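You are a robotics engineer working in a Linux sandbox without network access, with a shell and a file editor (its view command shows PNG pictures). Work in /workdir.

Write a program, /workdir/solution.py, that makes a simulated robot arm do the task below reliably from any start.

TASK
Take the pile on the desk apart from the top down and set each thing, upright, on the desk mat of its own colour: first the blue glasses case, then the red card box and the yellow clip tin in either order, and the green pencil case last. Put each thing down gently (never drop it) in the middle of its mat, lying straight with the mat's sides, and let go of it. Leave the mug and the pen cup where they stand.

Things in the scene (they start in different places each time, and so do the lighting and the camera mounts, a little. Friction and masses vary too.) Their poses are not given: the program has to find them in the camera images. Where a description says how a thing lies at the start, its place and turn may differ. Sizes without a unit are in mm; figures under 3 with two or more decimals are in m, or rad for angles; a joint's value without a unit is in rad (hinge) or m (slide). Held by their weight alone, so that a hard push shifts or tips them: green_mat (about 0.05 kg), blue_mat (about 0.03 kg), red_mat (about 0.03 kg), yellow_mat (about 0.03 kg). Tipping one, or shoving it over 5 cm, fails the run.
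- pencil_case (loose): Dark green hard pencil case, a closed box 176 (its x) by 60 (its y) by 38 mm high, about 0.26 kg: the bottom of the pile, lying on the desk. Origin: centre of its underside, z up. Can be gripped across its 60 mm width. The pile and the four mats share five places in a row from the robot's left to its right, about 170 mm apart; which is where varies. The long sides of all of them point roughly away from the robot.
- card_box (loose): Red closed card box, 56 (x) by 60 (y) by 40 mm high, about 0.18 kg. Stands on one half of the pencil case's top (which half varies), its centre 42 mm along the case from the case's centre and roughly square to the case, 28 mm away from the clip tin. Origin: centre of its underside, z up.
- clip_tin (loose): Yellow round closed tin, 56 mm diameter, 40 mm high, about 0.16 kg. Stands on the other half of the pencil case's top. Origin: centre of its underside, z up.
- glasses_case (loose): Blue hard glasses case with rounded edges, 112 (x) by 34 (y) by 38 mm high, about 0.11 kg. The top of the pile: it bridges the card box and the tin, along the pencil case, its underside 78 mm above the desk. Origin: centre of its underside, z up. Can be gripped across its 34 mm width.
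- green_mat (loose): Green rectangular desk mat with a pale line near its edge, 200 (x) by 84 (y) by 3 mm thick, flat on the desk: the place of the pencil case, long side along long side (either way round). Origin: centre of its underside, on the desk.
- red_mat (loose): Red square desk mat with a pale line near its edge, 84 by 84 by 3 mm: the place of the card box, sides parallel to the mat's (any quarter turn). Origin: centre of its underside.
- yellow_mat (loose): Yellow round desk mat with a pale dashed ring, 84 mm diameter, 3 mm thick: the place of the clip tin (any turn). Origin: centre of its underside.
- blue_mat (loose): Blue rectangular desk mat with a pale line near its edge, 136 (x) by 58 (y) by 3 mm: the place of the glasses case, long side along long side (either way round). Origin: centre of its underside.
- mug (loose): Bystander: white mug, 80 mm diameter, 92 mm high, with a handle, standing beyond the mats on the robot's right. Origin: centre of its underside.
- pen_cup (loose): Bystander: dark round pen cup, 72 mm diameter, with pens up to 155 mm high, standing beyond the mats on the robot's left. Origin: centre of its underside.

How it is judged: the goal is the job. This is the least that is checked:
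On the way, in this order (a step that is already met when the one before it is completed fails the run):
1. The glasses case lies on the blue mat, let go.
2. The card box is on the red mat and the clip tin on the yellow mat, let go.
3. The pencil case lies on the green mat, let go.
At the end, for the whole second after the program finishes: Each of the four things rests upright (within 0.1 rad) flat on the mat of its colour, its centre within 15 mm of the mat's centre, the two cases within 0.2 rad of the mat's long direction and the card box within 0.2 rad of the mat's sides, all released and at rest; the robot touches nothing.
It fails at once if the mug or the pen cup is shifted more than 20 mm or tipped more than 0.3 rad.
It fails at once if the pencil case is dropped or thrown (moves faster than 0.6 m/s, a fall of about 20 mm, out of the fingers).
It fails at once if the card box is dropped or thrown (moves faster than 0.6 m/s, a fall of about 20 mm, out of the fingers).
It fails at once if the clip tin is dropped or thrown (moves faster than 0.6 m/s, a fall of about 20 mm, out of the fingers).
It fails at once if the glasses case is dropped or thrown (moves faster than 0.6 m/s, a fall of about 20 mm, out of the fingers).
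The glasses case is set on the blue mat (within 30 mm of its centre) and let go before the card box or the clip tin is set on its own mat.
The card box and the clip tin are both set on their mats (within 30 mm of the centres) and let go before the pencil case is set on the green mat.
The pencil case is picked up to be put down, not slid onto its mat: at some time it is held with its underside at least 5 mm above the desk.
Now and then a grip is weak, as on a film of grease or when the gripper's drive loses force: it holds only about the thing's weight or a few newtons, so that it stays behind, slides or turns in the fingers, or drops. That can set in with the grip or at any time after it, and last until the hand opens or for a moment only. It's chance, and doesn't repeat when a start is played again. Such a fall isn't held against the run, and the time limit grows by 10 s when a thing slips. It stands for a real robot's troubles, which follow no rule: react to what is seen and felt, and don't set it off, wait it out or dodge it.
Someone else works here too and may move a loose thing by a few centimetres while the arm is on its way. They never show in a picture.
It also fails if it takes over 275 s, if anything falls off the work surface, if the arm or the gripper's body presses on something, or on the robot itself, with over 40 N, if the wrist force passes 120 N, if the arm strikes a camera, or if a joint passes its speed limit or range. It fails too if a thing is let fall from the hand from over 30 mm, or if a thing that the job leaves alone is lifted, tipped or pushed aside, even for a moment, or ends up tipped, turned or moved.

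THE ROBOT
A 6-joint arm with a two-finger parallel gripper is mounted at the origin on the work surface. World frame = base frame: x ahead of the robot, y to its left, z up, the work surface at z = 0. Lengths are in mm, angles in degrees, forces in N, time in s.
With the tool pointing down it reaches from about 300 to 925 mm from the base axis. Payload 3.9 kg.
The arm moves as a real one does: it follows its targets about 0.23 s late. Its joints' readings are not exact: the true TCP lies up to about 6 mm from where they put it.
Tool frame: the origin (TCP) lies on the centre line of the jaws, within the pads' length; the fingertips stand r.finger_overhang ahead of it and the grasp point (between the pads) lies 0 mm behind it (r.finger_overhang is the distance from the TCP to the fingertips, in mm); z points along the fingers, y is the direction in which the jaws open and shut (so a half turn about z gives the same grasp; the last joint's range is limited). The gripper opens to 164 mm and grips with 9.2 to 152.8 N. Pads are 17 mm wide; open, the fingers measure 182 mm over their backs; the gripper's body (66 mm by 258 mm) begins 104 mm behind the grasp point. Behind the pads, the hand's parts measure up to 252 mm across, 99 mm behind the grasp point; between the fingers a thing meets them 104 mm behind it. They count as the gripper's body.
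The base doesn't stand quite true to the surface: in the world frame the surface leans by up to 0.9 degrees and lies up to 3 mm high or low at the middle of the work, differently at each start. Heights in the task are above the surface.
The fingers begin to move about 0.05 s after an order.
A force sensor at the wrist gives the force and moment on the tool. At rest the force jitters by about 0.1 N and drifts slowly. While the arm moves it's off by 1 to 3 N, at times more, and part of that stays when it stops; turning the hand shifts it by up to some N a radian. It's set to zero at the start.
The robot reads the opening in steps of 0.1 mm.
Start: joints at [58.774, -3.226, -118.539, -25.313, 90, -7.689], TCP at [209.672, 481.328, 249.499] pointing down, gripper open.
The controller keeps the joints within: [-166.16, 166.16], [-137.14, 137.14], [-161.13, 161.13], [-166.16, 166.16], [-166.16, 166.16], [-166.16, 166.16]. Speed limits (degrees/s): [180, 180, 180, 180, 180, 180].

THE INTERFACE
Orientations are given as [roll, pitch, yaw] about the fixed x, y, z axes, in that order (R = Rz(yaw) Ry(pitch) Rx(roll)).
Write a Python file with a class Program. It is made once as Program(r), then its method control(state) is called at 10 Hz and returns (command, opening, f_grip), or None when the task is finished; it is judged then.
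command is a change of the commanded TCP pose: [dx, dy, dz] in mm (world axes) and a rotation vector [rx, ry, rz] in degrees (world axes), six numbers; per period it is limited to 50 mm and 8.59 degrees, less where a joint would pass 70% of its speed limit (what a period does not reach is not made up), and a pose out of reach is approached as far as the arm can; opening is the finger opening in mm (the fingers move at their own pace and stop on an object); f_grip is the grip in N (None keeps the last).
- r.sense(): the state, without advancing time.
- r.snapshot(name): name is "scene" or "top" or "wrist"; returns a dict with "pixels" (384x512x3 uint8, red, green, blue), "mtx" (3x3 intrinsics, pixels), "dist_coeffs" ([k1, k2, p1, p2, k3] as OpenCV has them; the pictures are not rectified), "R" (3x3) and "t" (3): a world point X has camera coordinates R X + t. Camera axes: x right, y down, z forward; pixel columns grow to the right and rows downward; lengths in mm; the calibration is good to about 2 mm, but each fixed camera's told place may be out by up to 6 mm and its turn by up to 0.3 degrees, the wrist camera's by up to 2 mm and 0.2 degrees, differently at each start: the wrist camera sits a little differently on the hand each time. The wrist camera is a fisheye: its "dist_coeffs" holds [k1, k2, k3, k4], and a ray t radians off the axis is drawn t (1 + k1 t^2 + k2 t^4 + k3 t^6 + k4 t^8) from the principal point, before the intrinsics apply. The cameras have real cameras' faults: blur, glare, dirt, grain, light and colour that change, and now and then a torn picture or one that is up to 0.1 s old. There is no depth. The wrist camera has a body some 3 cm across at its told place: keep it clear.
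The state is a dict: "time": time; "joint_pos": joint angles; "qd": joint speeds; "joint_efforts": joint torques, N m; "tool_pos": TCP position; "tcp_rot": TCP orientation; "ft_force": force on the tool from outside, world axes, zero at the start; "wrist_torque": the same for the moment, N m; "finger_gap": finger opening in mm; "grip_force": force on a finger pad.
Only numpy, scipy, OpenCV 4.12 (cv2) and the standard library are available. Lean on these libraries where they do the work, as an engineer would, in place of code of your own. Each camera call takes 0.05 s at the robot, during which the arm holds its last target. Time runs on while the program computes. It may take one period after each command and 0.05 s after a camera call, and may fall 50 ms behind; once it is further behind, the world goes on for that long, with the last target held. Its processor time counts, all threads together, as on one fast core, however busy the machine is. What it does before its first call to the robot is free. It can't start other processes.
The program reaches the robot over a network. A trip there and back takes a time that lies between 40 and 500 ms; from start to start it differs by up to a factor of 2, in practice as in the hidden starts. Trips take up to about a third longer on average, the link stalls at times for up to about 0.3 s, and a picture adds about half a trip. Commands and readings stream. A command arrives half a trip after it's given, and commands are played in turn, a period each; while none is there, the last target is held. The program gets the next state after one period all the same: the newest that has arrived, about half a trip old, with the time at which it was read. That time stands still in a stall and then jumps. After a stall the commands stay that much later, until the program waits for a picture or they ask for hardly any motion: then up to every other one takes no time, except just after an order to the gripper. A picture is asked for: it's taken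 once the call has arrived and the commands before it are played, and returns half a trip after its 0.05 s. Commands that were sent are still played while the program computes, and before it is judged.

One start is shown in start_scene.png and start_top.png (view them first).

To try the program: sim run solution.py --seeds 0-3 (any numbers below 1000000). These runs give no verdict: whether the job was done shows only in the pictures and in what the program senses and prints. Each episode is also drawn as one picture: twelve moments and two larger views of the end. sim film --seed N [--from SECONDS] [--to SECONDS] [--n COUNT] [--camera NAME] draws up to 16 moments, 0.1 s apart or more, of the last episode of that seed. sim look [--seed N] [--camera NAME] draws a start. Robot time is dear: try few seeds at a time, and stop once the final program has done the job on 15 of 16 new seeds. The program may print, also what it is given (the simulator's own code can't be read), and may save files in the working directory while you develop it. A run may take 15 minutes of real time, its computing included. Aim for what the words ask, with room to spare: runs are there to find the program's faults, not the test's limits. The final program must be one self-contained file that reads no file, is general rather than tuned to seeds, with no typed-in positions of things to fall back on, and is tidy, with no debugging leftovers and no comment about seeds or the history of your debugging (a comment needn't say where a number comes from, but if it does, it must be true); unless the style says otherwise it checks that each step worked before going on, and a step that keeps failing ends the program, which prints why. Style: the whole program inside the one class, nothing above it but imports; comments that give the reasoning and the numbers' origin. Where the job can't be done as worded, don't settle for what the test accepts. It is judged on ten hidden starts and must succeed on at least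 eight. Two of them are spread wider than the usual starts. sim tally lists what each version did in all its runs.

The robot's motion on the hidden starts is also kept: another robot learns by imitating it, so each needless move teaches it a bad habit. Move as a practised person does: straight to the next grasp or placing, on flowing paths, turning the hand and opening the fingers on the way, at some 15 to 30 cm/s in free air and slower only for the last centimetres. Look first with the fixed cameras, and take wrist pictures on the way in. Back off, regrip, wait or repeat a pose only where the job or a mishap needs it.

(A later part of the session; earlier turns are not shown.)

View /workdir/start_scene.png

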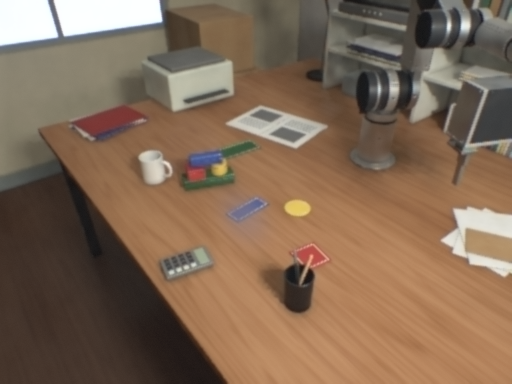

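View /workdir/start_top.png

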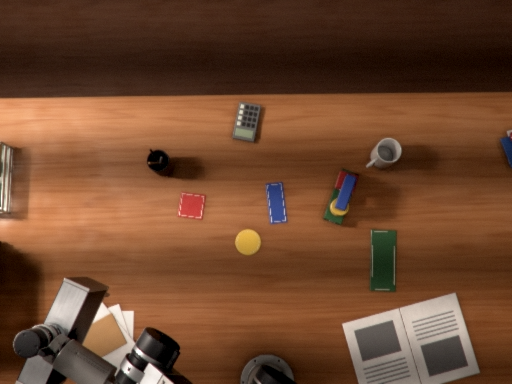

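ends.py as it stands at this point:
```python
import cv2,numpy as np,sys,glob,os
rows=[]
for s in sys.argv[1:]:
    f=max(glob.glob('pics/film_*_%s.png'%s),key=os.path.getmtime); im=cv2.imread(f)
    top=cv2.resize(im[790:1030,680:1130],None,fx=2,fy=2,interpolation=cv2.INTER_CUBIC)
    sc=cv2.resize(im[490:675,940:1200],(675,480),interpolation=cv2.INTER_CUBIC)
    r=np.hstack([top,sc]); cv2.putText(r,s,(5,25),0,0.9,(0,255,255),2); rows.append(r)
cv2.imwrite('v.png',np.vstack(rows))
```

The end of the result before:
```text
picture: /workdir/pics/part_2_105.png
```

```bash
cd /workdir && python3 - <<'EOF'
import cv2,numpy as np
im=cv2.imread('pics/film_29_105.png')
a=cv2.resize(im[858:928,792:862],None,fx=8,fy=8,interpolation=cv2.INTER_CUBIC)
b=cv2.resize(im[755:845,0:90],(560,560),interpolation=cv2.INTER_CUBIC)
c=cv2.resize(im[580:620,1060:1100],(560,560),interpolation=cv2.INTER_CUBIC)
cv2.imwrite('v2.png',np.hstack([a,b,c]))
EOF
python3 ends.py 104 106 107
```

View /workdir/v2.png

View /workdir/v.png

View /workdir/pics/part_2_105.png

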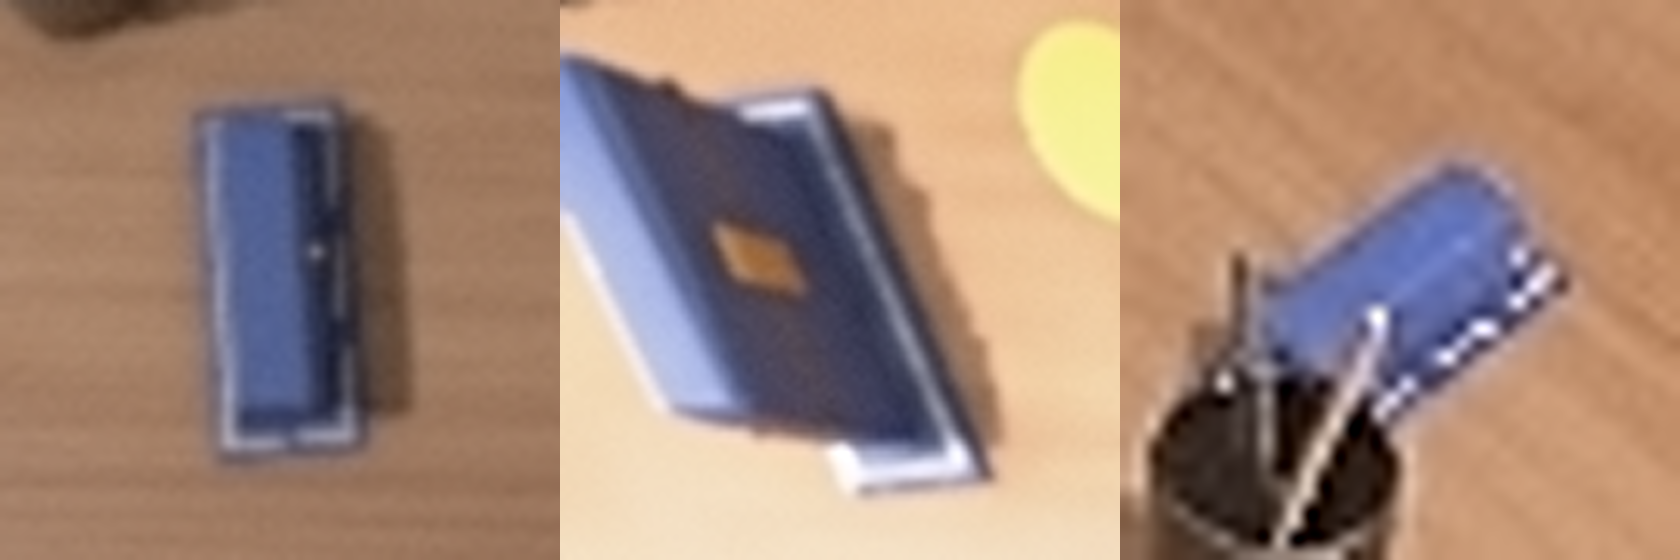

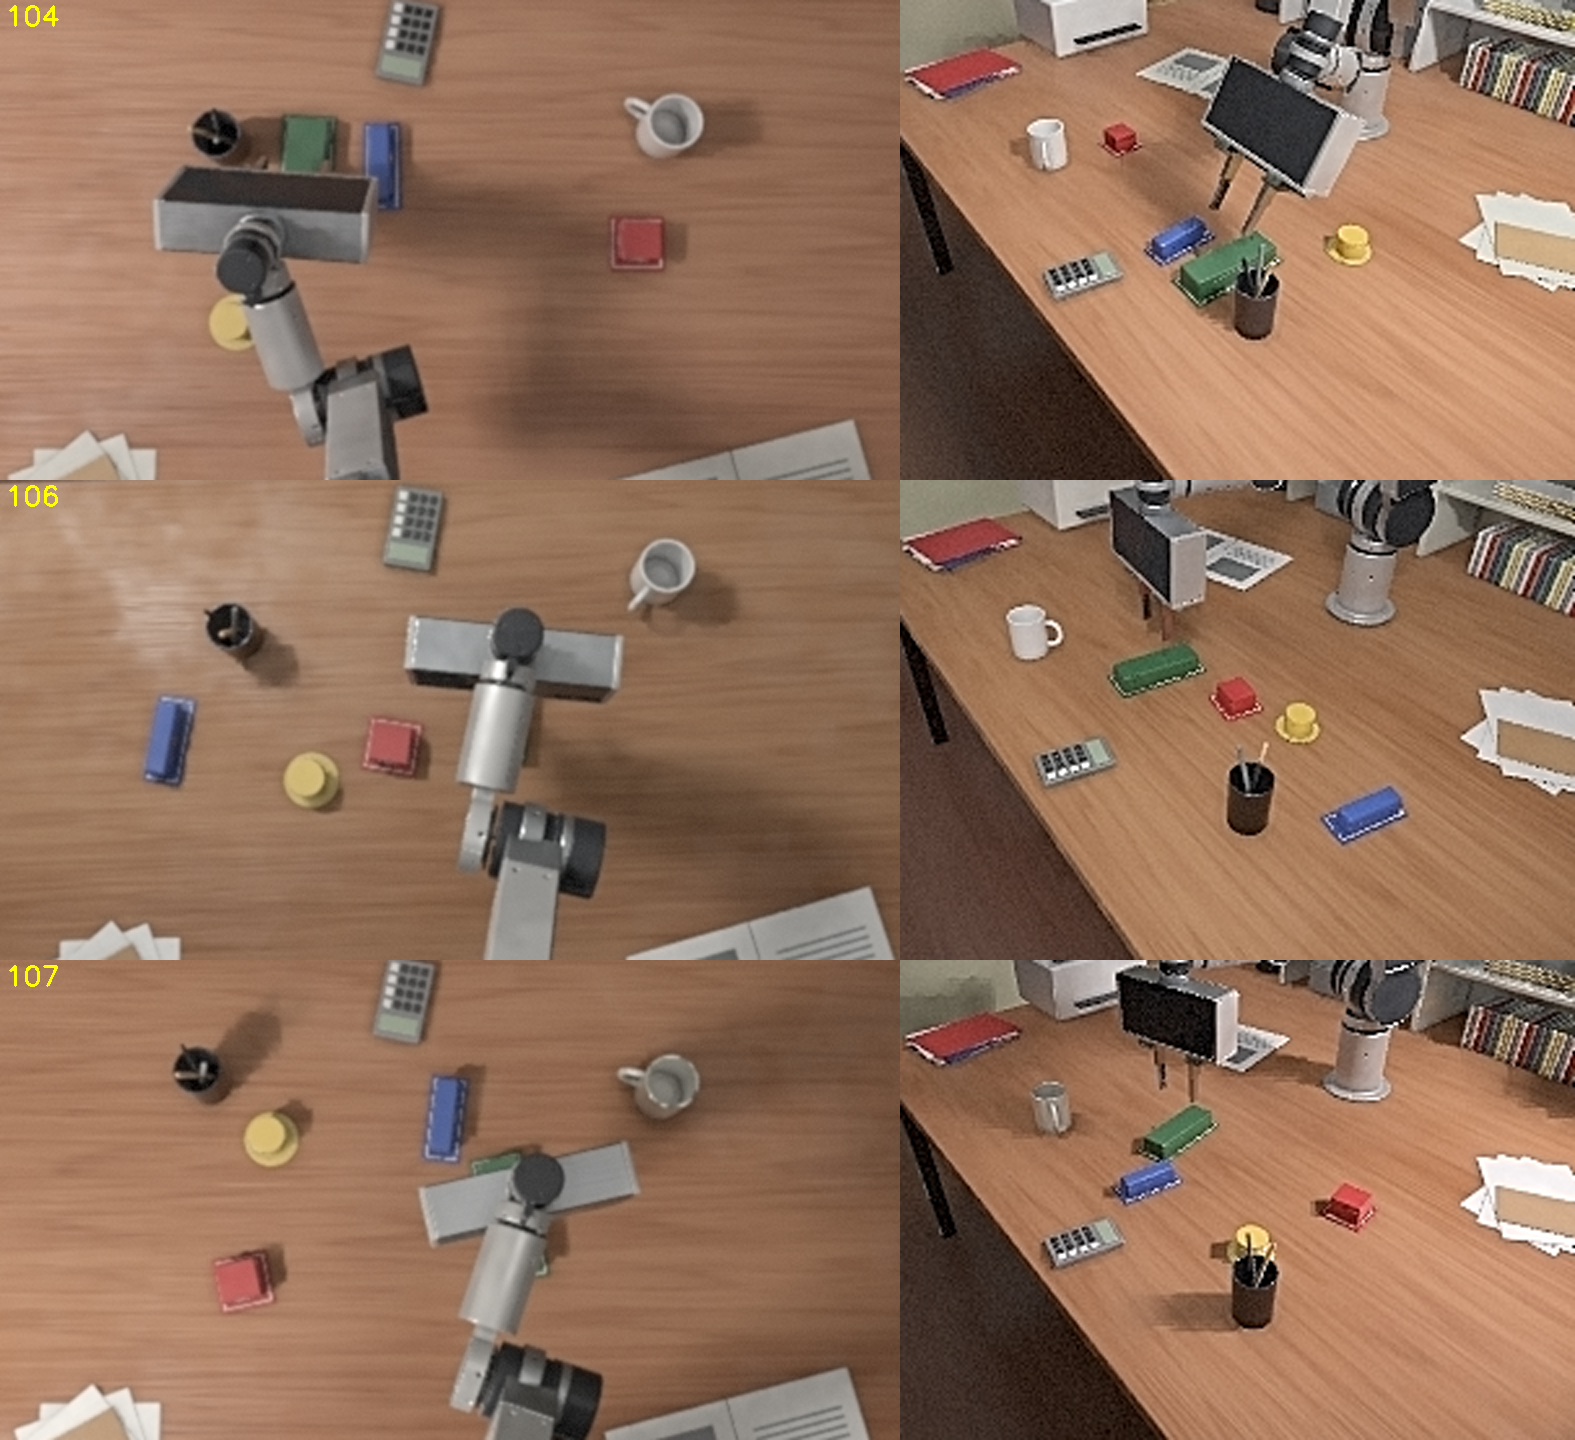

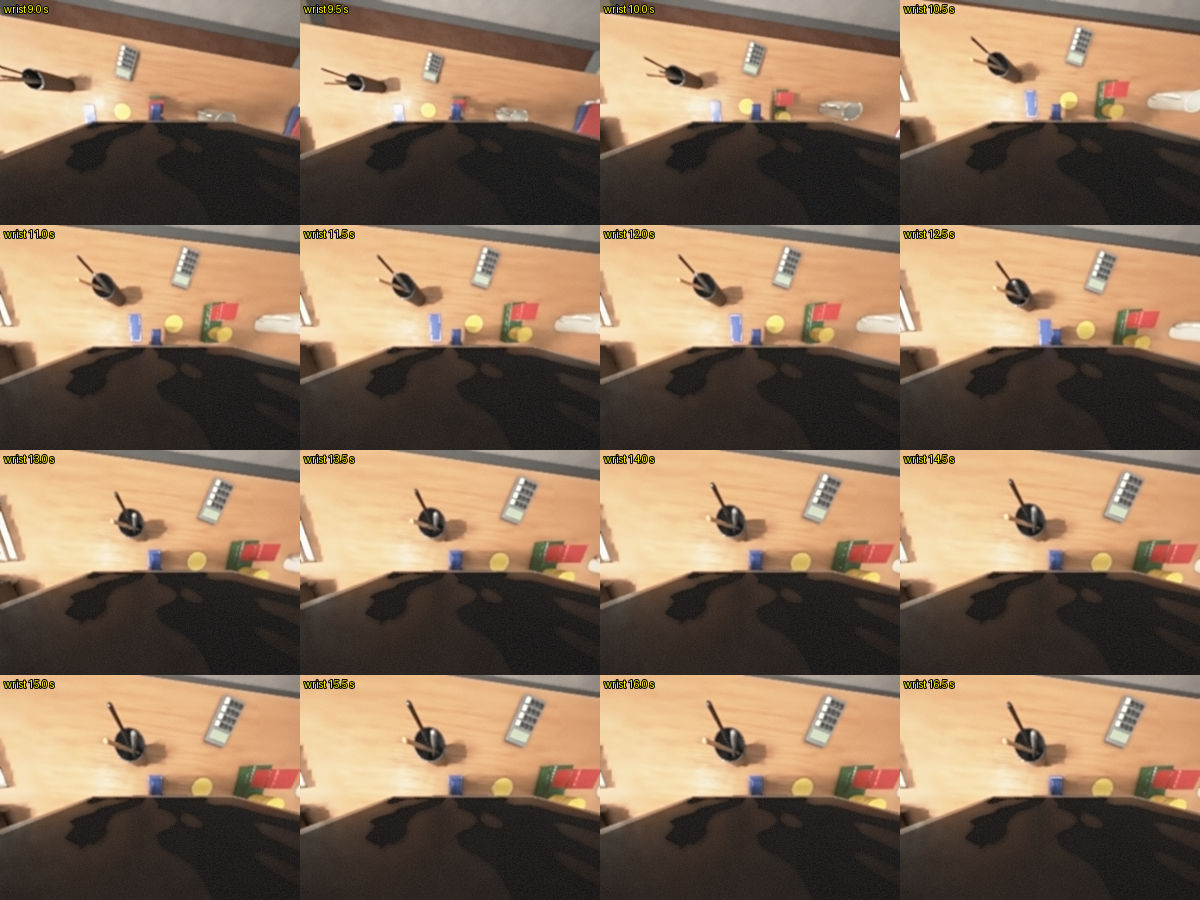

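```bash
cd /workdir && sim film --seed 104 --n 16 --camera top
```

```text
picture: /workdir/pics/part_3_104.png
```

View /workdir/pics/part_3_104.png

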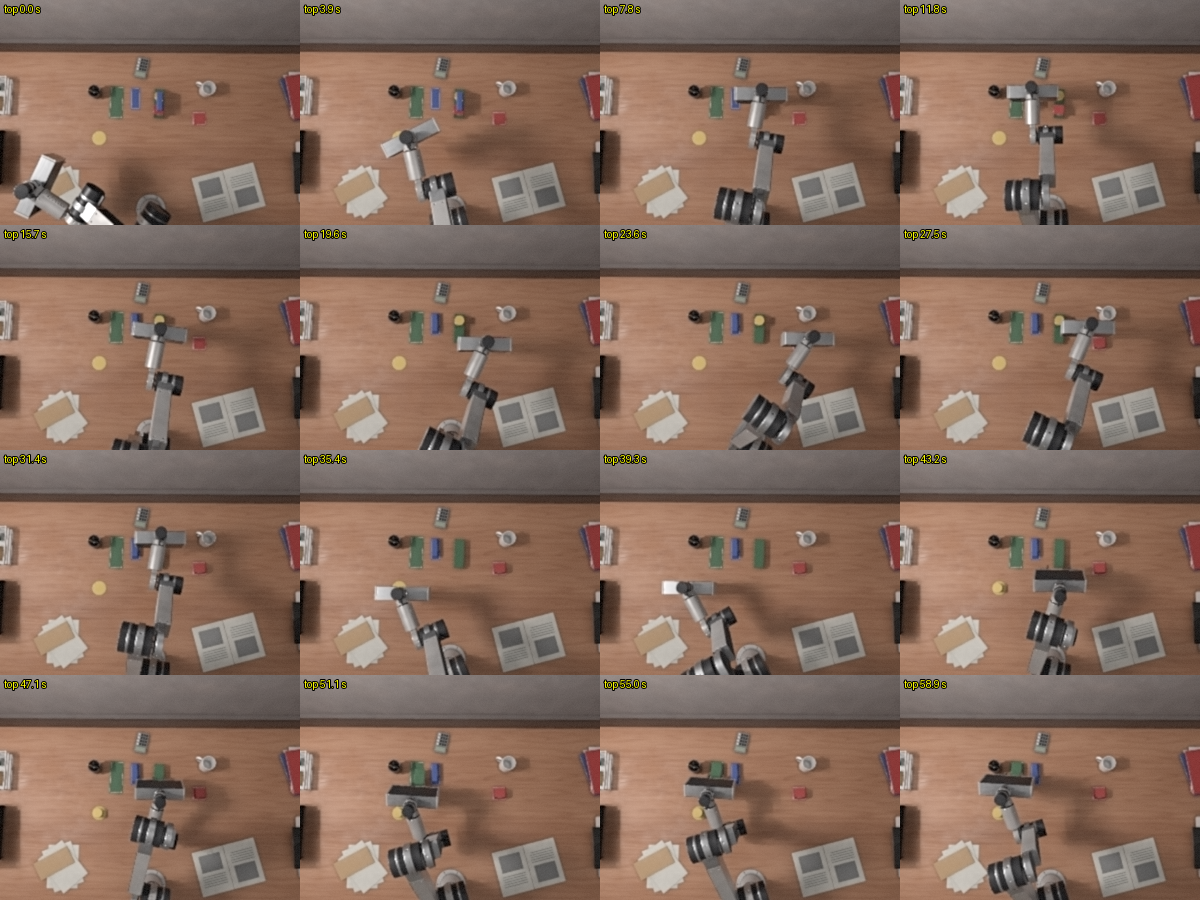

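```bash
cd /workdir && sim run solution.py --seeds 108-111 && python3 ends.py 108 109 110 111
```

View /workdir/v.png

```text
seed 108: ran (60.14 s, 0.46 s of it while the program computed)
  peaks (forces smoothed over 0.04 s; joint_speed as a share of its limit): {'wrist_N': 32.26, 'joint_speed': 0.21}; upsets: ['blue_mat was moved 27 mm at 9.4 s']
  printed:
    Done. glasses case: 11 mm and 2 degrees off (scene camera); card box: 2 mm and 0 degrees off (wrist camera); clip tin: 3 mm and 0 degrees off (wrist camera); pencil case: 1 mm and 1 degrees off (wrist camera)
seed 109: ran (55.99 s, 0.92 s of it while the program computed)
  peaks (forces smoothed over 0.04 s; joint_speed as a share of its limit): {'wrist_N': 23.8, 'joint_speed': 0.42}
  printed:
    Done. glasses case: 11 mm and 3 degrees off (wrist camera); card box: 2 mm and 0 degrees off (wrist camera); clip tin: 4 mm and 0 degrees off (wrist camera); pencil case: 5 mm and 1 degrees off (wrist camera)
seed 110: ran (70.82 s, 0.7 s of it while the program computed)
  peaks (forces smoothed over 0.04 s; joint_speed as a share of its limit): {'wrist_N': 30.46, 'joint_speed': 0.35}
  printed:
    18.7 s: the glasses case seems to lie 23 mm and 0 degrees off (scene camera).
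    Done. glasses case: 2 mm and 0 degrees off (wrist camera); card box: set down by touch, not seen since; clip tin: 3 mm and 0 degrees off (scene camera); pencil case: 1 mm and 0 degrees off (wrist camera)
seed 111: ran (59.83 s, 0.92 s of it while the program computed)
  peaks (forces smoothed over 0.04 s; joint_speed as a share of its limit): {'wrist_N': 26.43, 'joint_speed': 0.33}
  printed:
    Done. glasses case: 7 mm and 0 degrees off (wrist camera); card box: 9 mm and 1 degrees off (scene camera); clip tin: 6 mm and 0 degrees off (wrist camera); pencil case: 6 mm and 6 degrees off (wrist camera)
seed 108 drawn, picture: /workdir/pics/film_33_108.png
seed 109 drawn, picture: /workdir/pics/film_33_109.png
seed 110 drawn, picture: /workdir/pics/film_33_110.png
seed 111 drawn, picture: /workdir/pics/film_33_111.png
4 run
```

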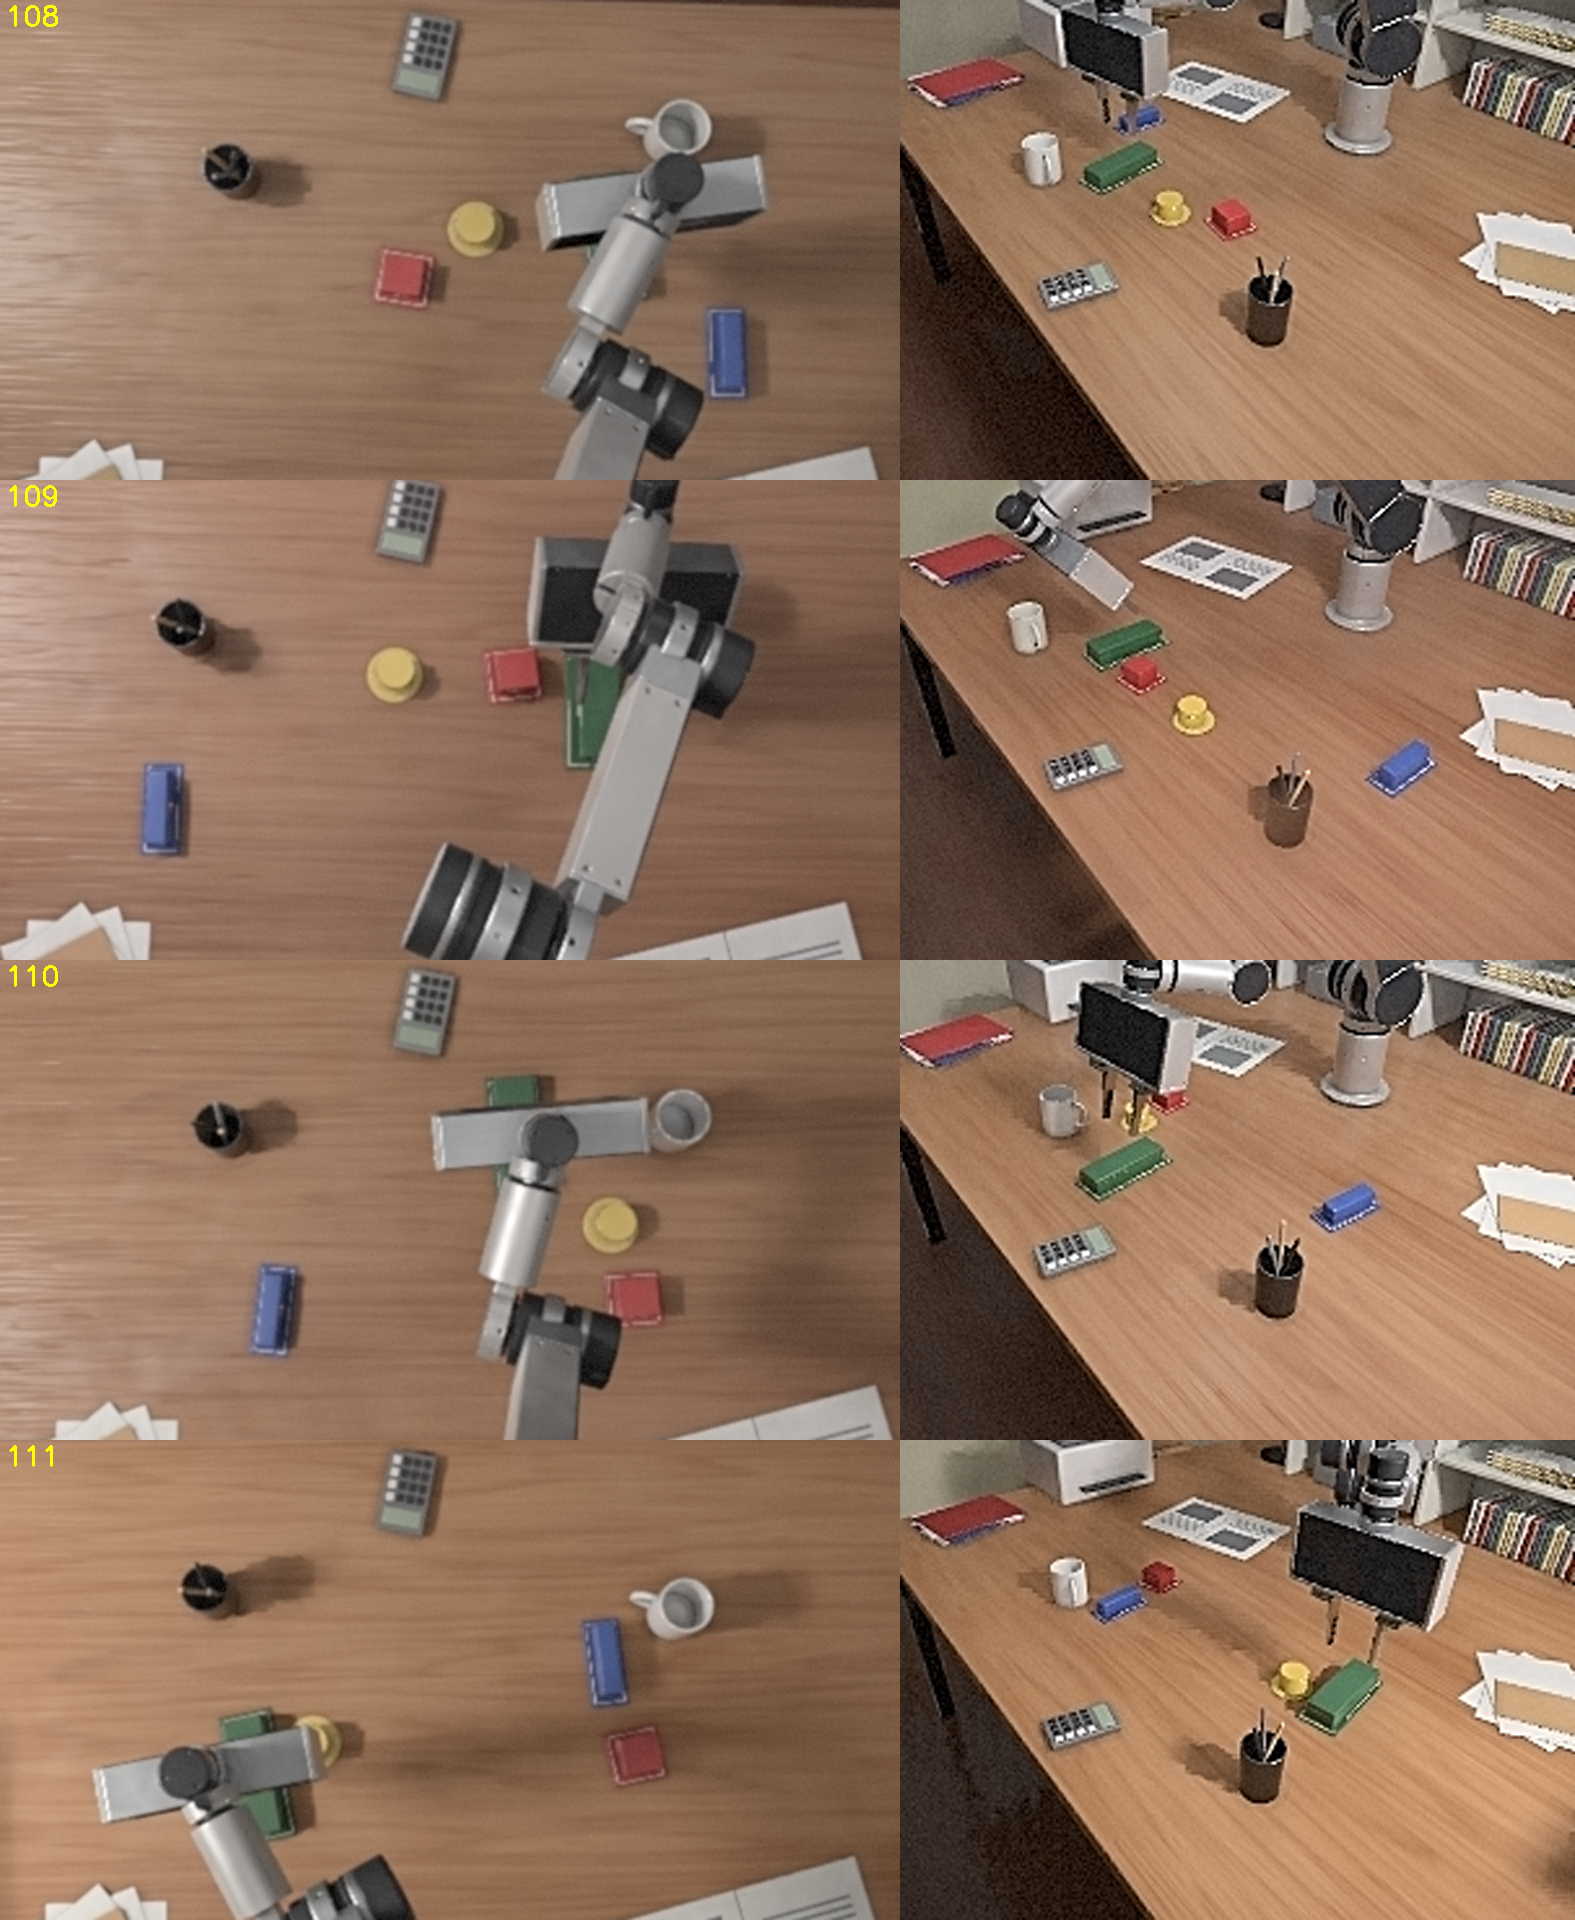

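View /workdir/pics/film_33_109.png

```bash
cd /workdir && sim film --seed 110 --from 18.6 --to 18.7 --n 1 --camera scene; sim film --seed 110 --from 18.6 --to 18.7 --n 1 --camera top; python3 -c "
import cv2,glob
for f in sorted(glob.glob('pics/part_*_110.png')): print(f,cv2.imread(f).shape)"; ls -la d/ | tail -30; cat t15.py
```

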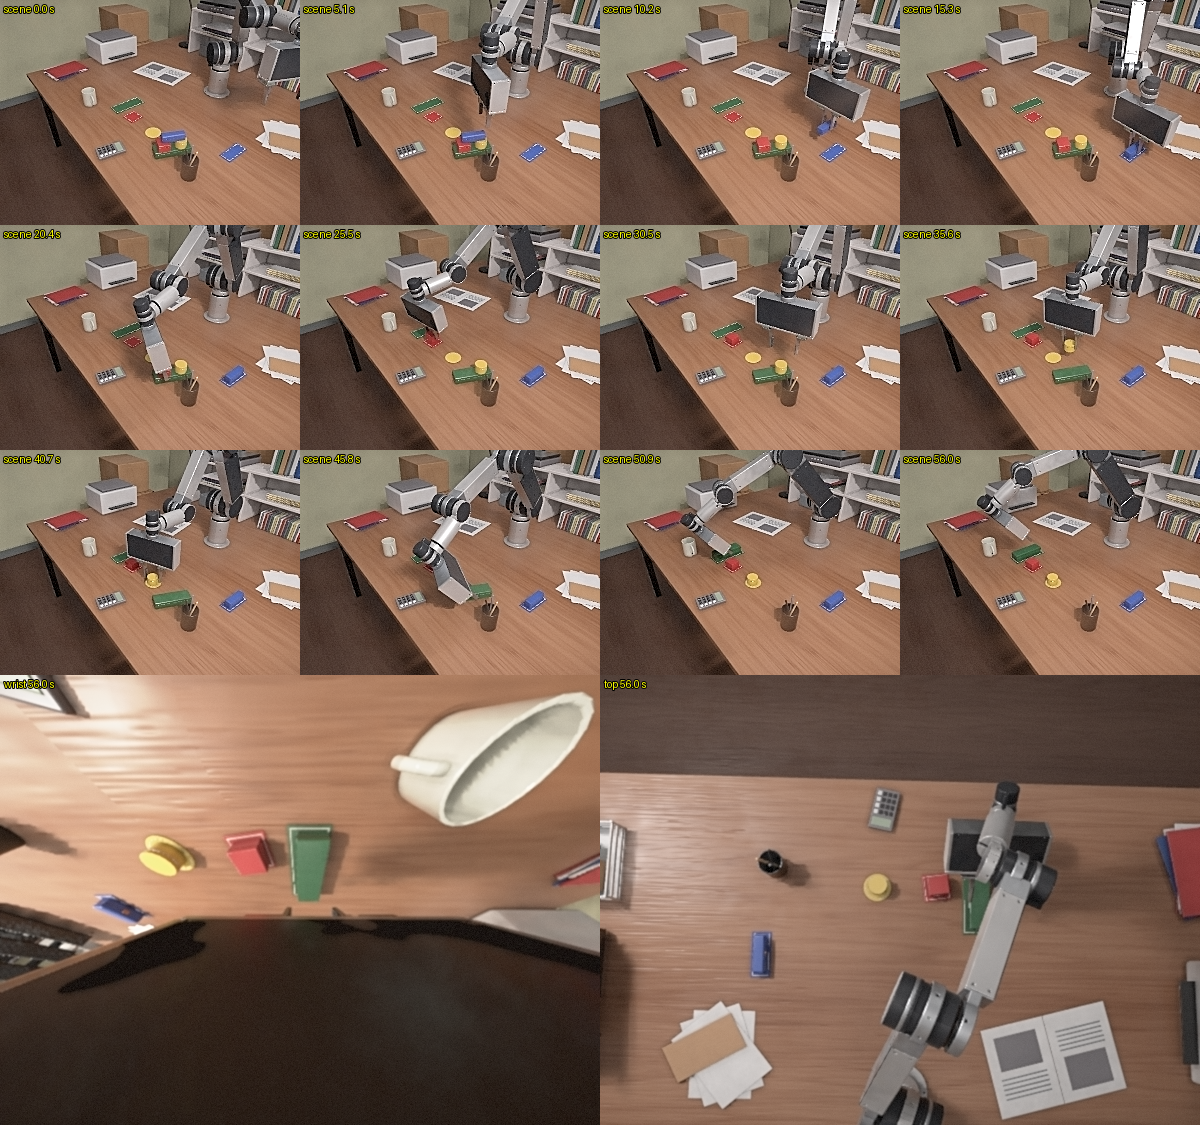

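```text
picture: /workdir/pics/part_4_110.png
picture: /workdir/pics/part_5_110.png
pics/part_4_110.png (450, 1200, 3)
pics/part_5_110.png (450, 1200, 3)
total 254776
drwxr-xr-x 2 agent agent     4096 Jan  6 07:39 .
drwxr-xr-x 4 agent agent     4096 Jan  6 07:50 ..
-rw-r--r-- 1 agent agent  2361677 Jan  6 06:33 p_1799217204762.pkl
-rw-r--r-- 1 agent agent  2361677 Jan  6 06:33 p_1799217205562.pkl
-rw-r--r-- 1 agent agent 23999355 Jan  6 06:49 q_14234.pkl
-rw-r--r-- 1 agent agent 24012107 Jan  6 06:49 q_2090.pkl
-rw-r--r-- 1 agent agent 24009226 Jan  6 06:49 q_21558.pkl
-rw-r--r-- 1 agent agent 12004258 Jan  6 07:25 r_11399.pkl
-rw-r--r-- 1 agent agent 15847516 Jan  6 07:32 r_11644.pkl
-rw-r--r-- 1 agent agent 14246910 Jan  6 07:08 r_14234.pkl
-rw-r--r-- 1 agent agent  9512276 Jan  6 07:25 r_1496.pkl
-rw-r--r-- 1 agent agent 10173574 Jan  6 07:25 r_16910.pkl
-rw-r--r-- 1 agent agent  9947282 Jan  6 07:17 r_2090.pkl
-rw-r--r-- 1 agent agent 11426924 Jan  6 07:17 r_21558.pkl
-rw-r--r-- 1 agent agent  8798845 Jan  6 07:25 r_21871.pkl
-rw-r--r-- 1 agent agent  9333476 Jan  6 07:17 r_22476.pkl
-rw-r--r-- 1 agent agent 16160873 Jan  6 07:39 r_29064.pkl
-rw-r--r-- 1 agent agent  8869185 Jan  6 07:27 r_32502.pkl
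-rw-r--r-- 1 agent agent 19550820 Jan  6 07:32 r_35155.pkl
-rw-r--r-- 1 agent agent 10835889 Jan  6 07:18 r_38159.pkl
-rw-r--r-- 1 agent agent 10128957 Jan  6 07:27 r_6072.pkl
-rw-r--r-- 1 agent agent 17260521 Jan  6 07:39 r_924.pkl
from an import *
import glob
for f in sorted(glob.glob('d/r_*')):
    tag=f[4:-4]; o=load(tag); out=[]
    if tag in('38159','2090','21558','22476','14234'): continue
    for c in o['calls']:
        if c[0]!='check': continue
        P=restore(c[-1]); sh=o['shots'][c[1]]['shot']; it=P.items[c[2]]; m=P.inspect(sh,it)
        if m: out.append('%.0f%s %s %.0f/%.0f%s'%(P.state['time'],sh['camera'][0],c[2][:2],m.offset,9+m.doubt,'!' if m.offset>9+m.doubt or m.turn>8+m.doubt else ''))
    print(tag,' | '.join(out))
```

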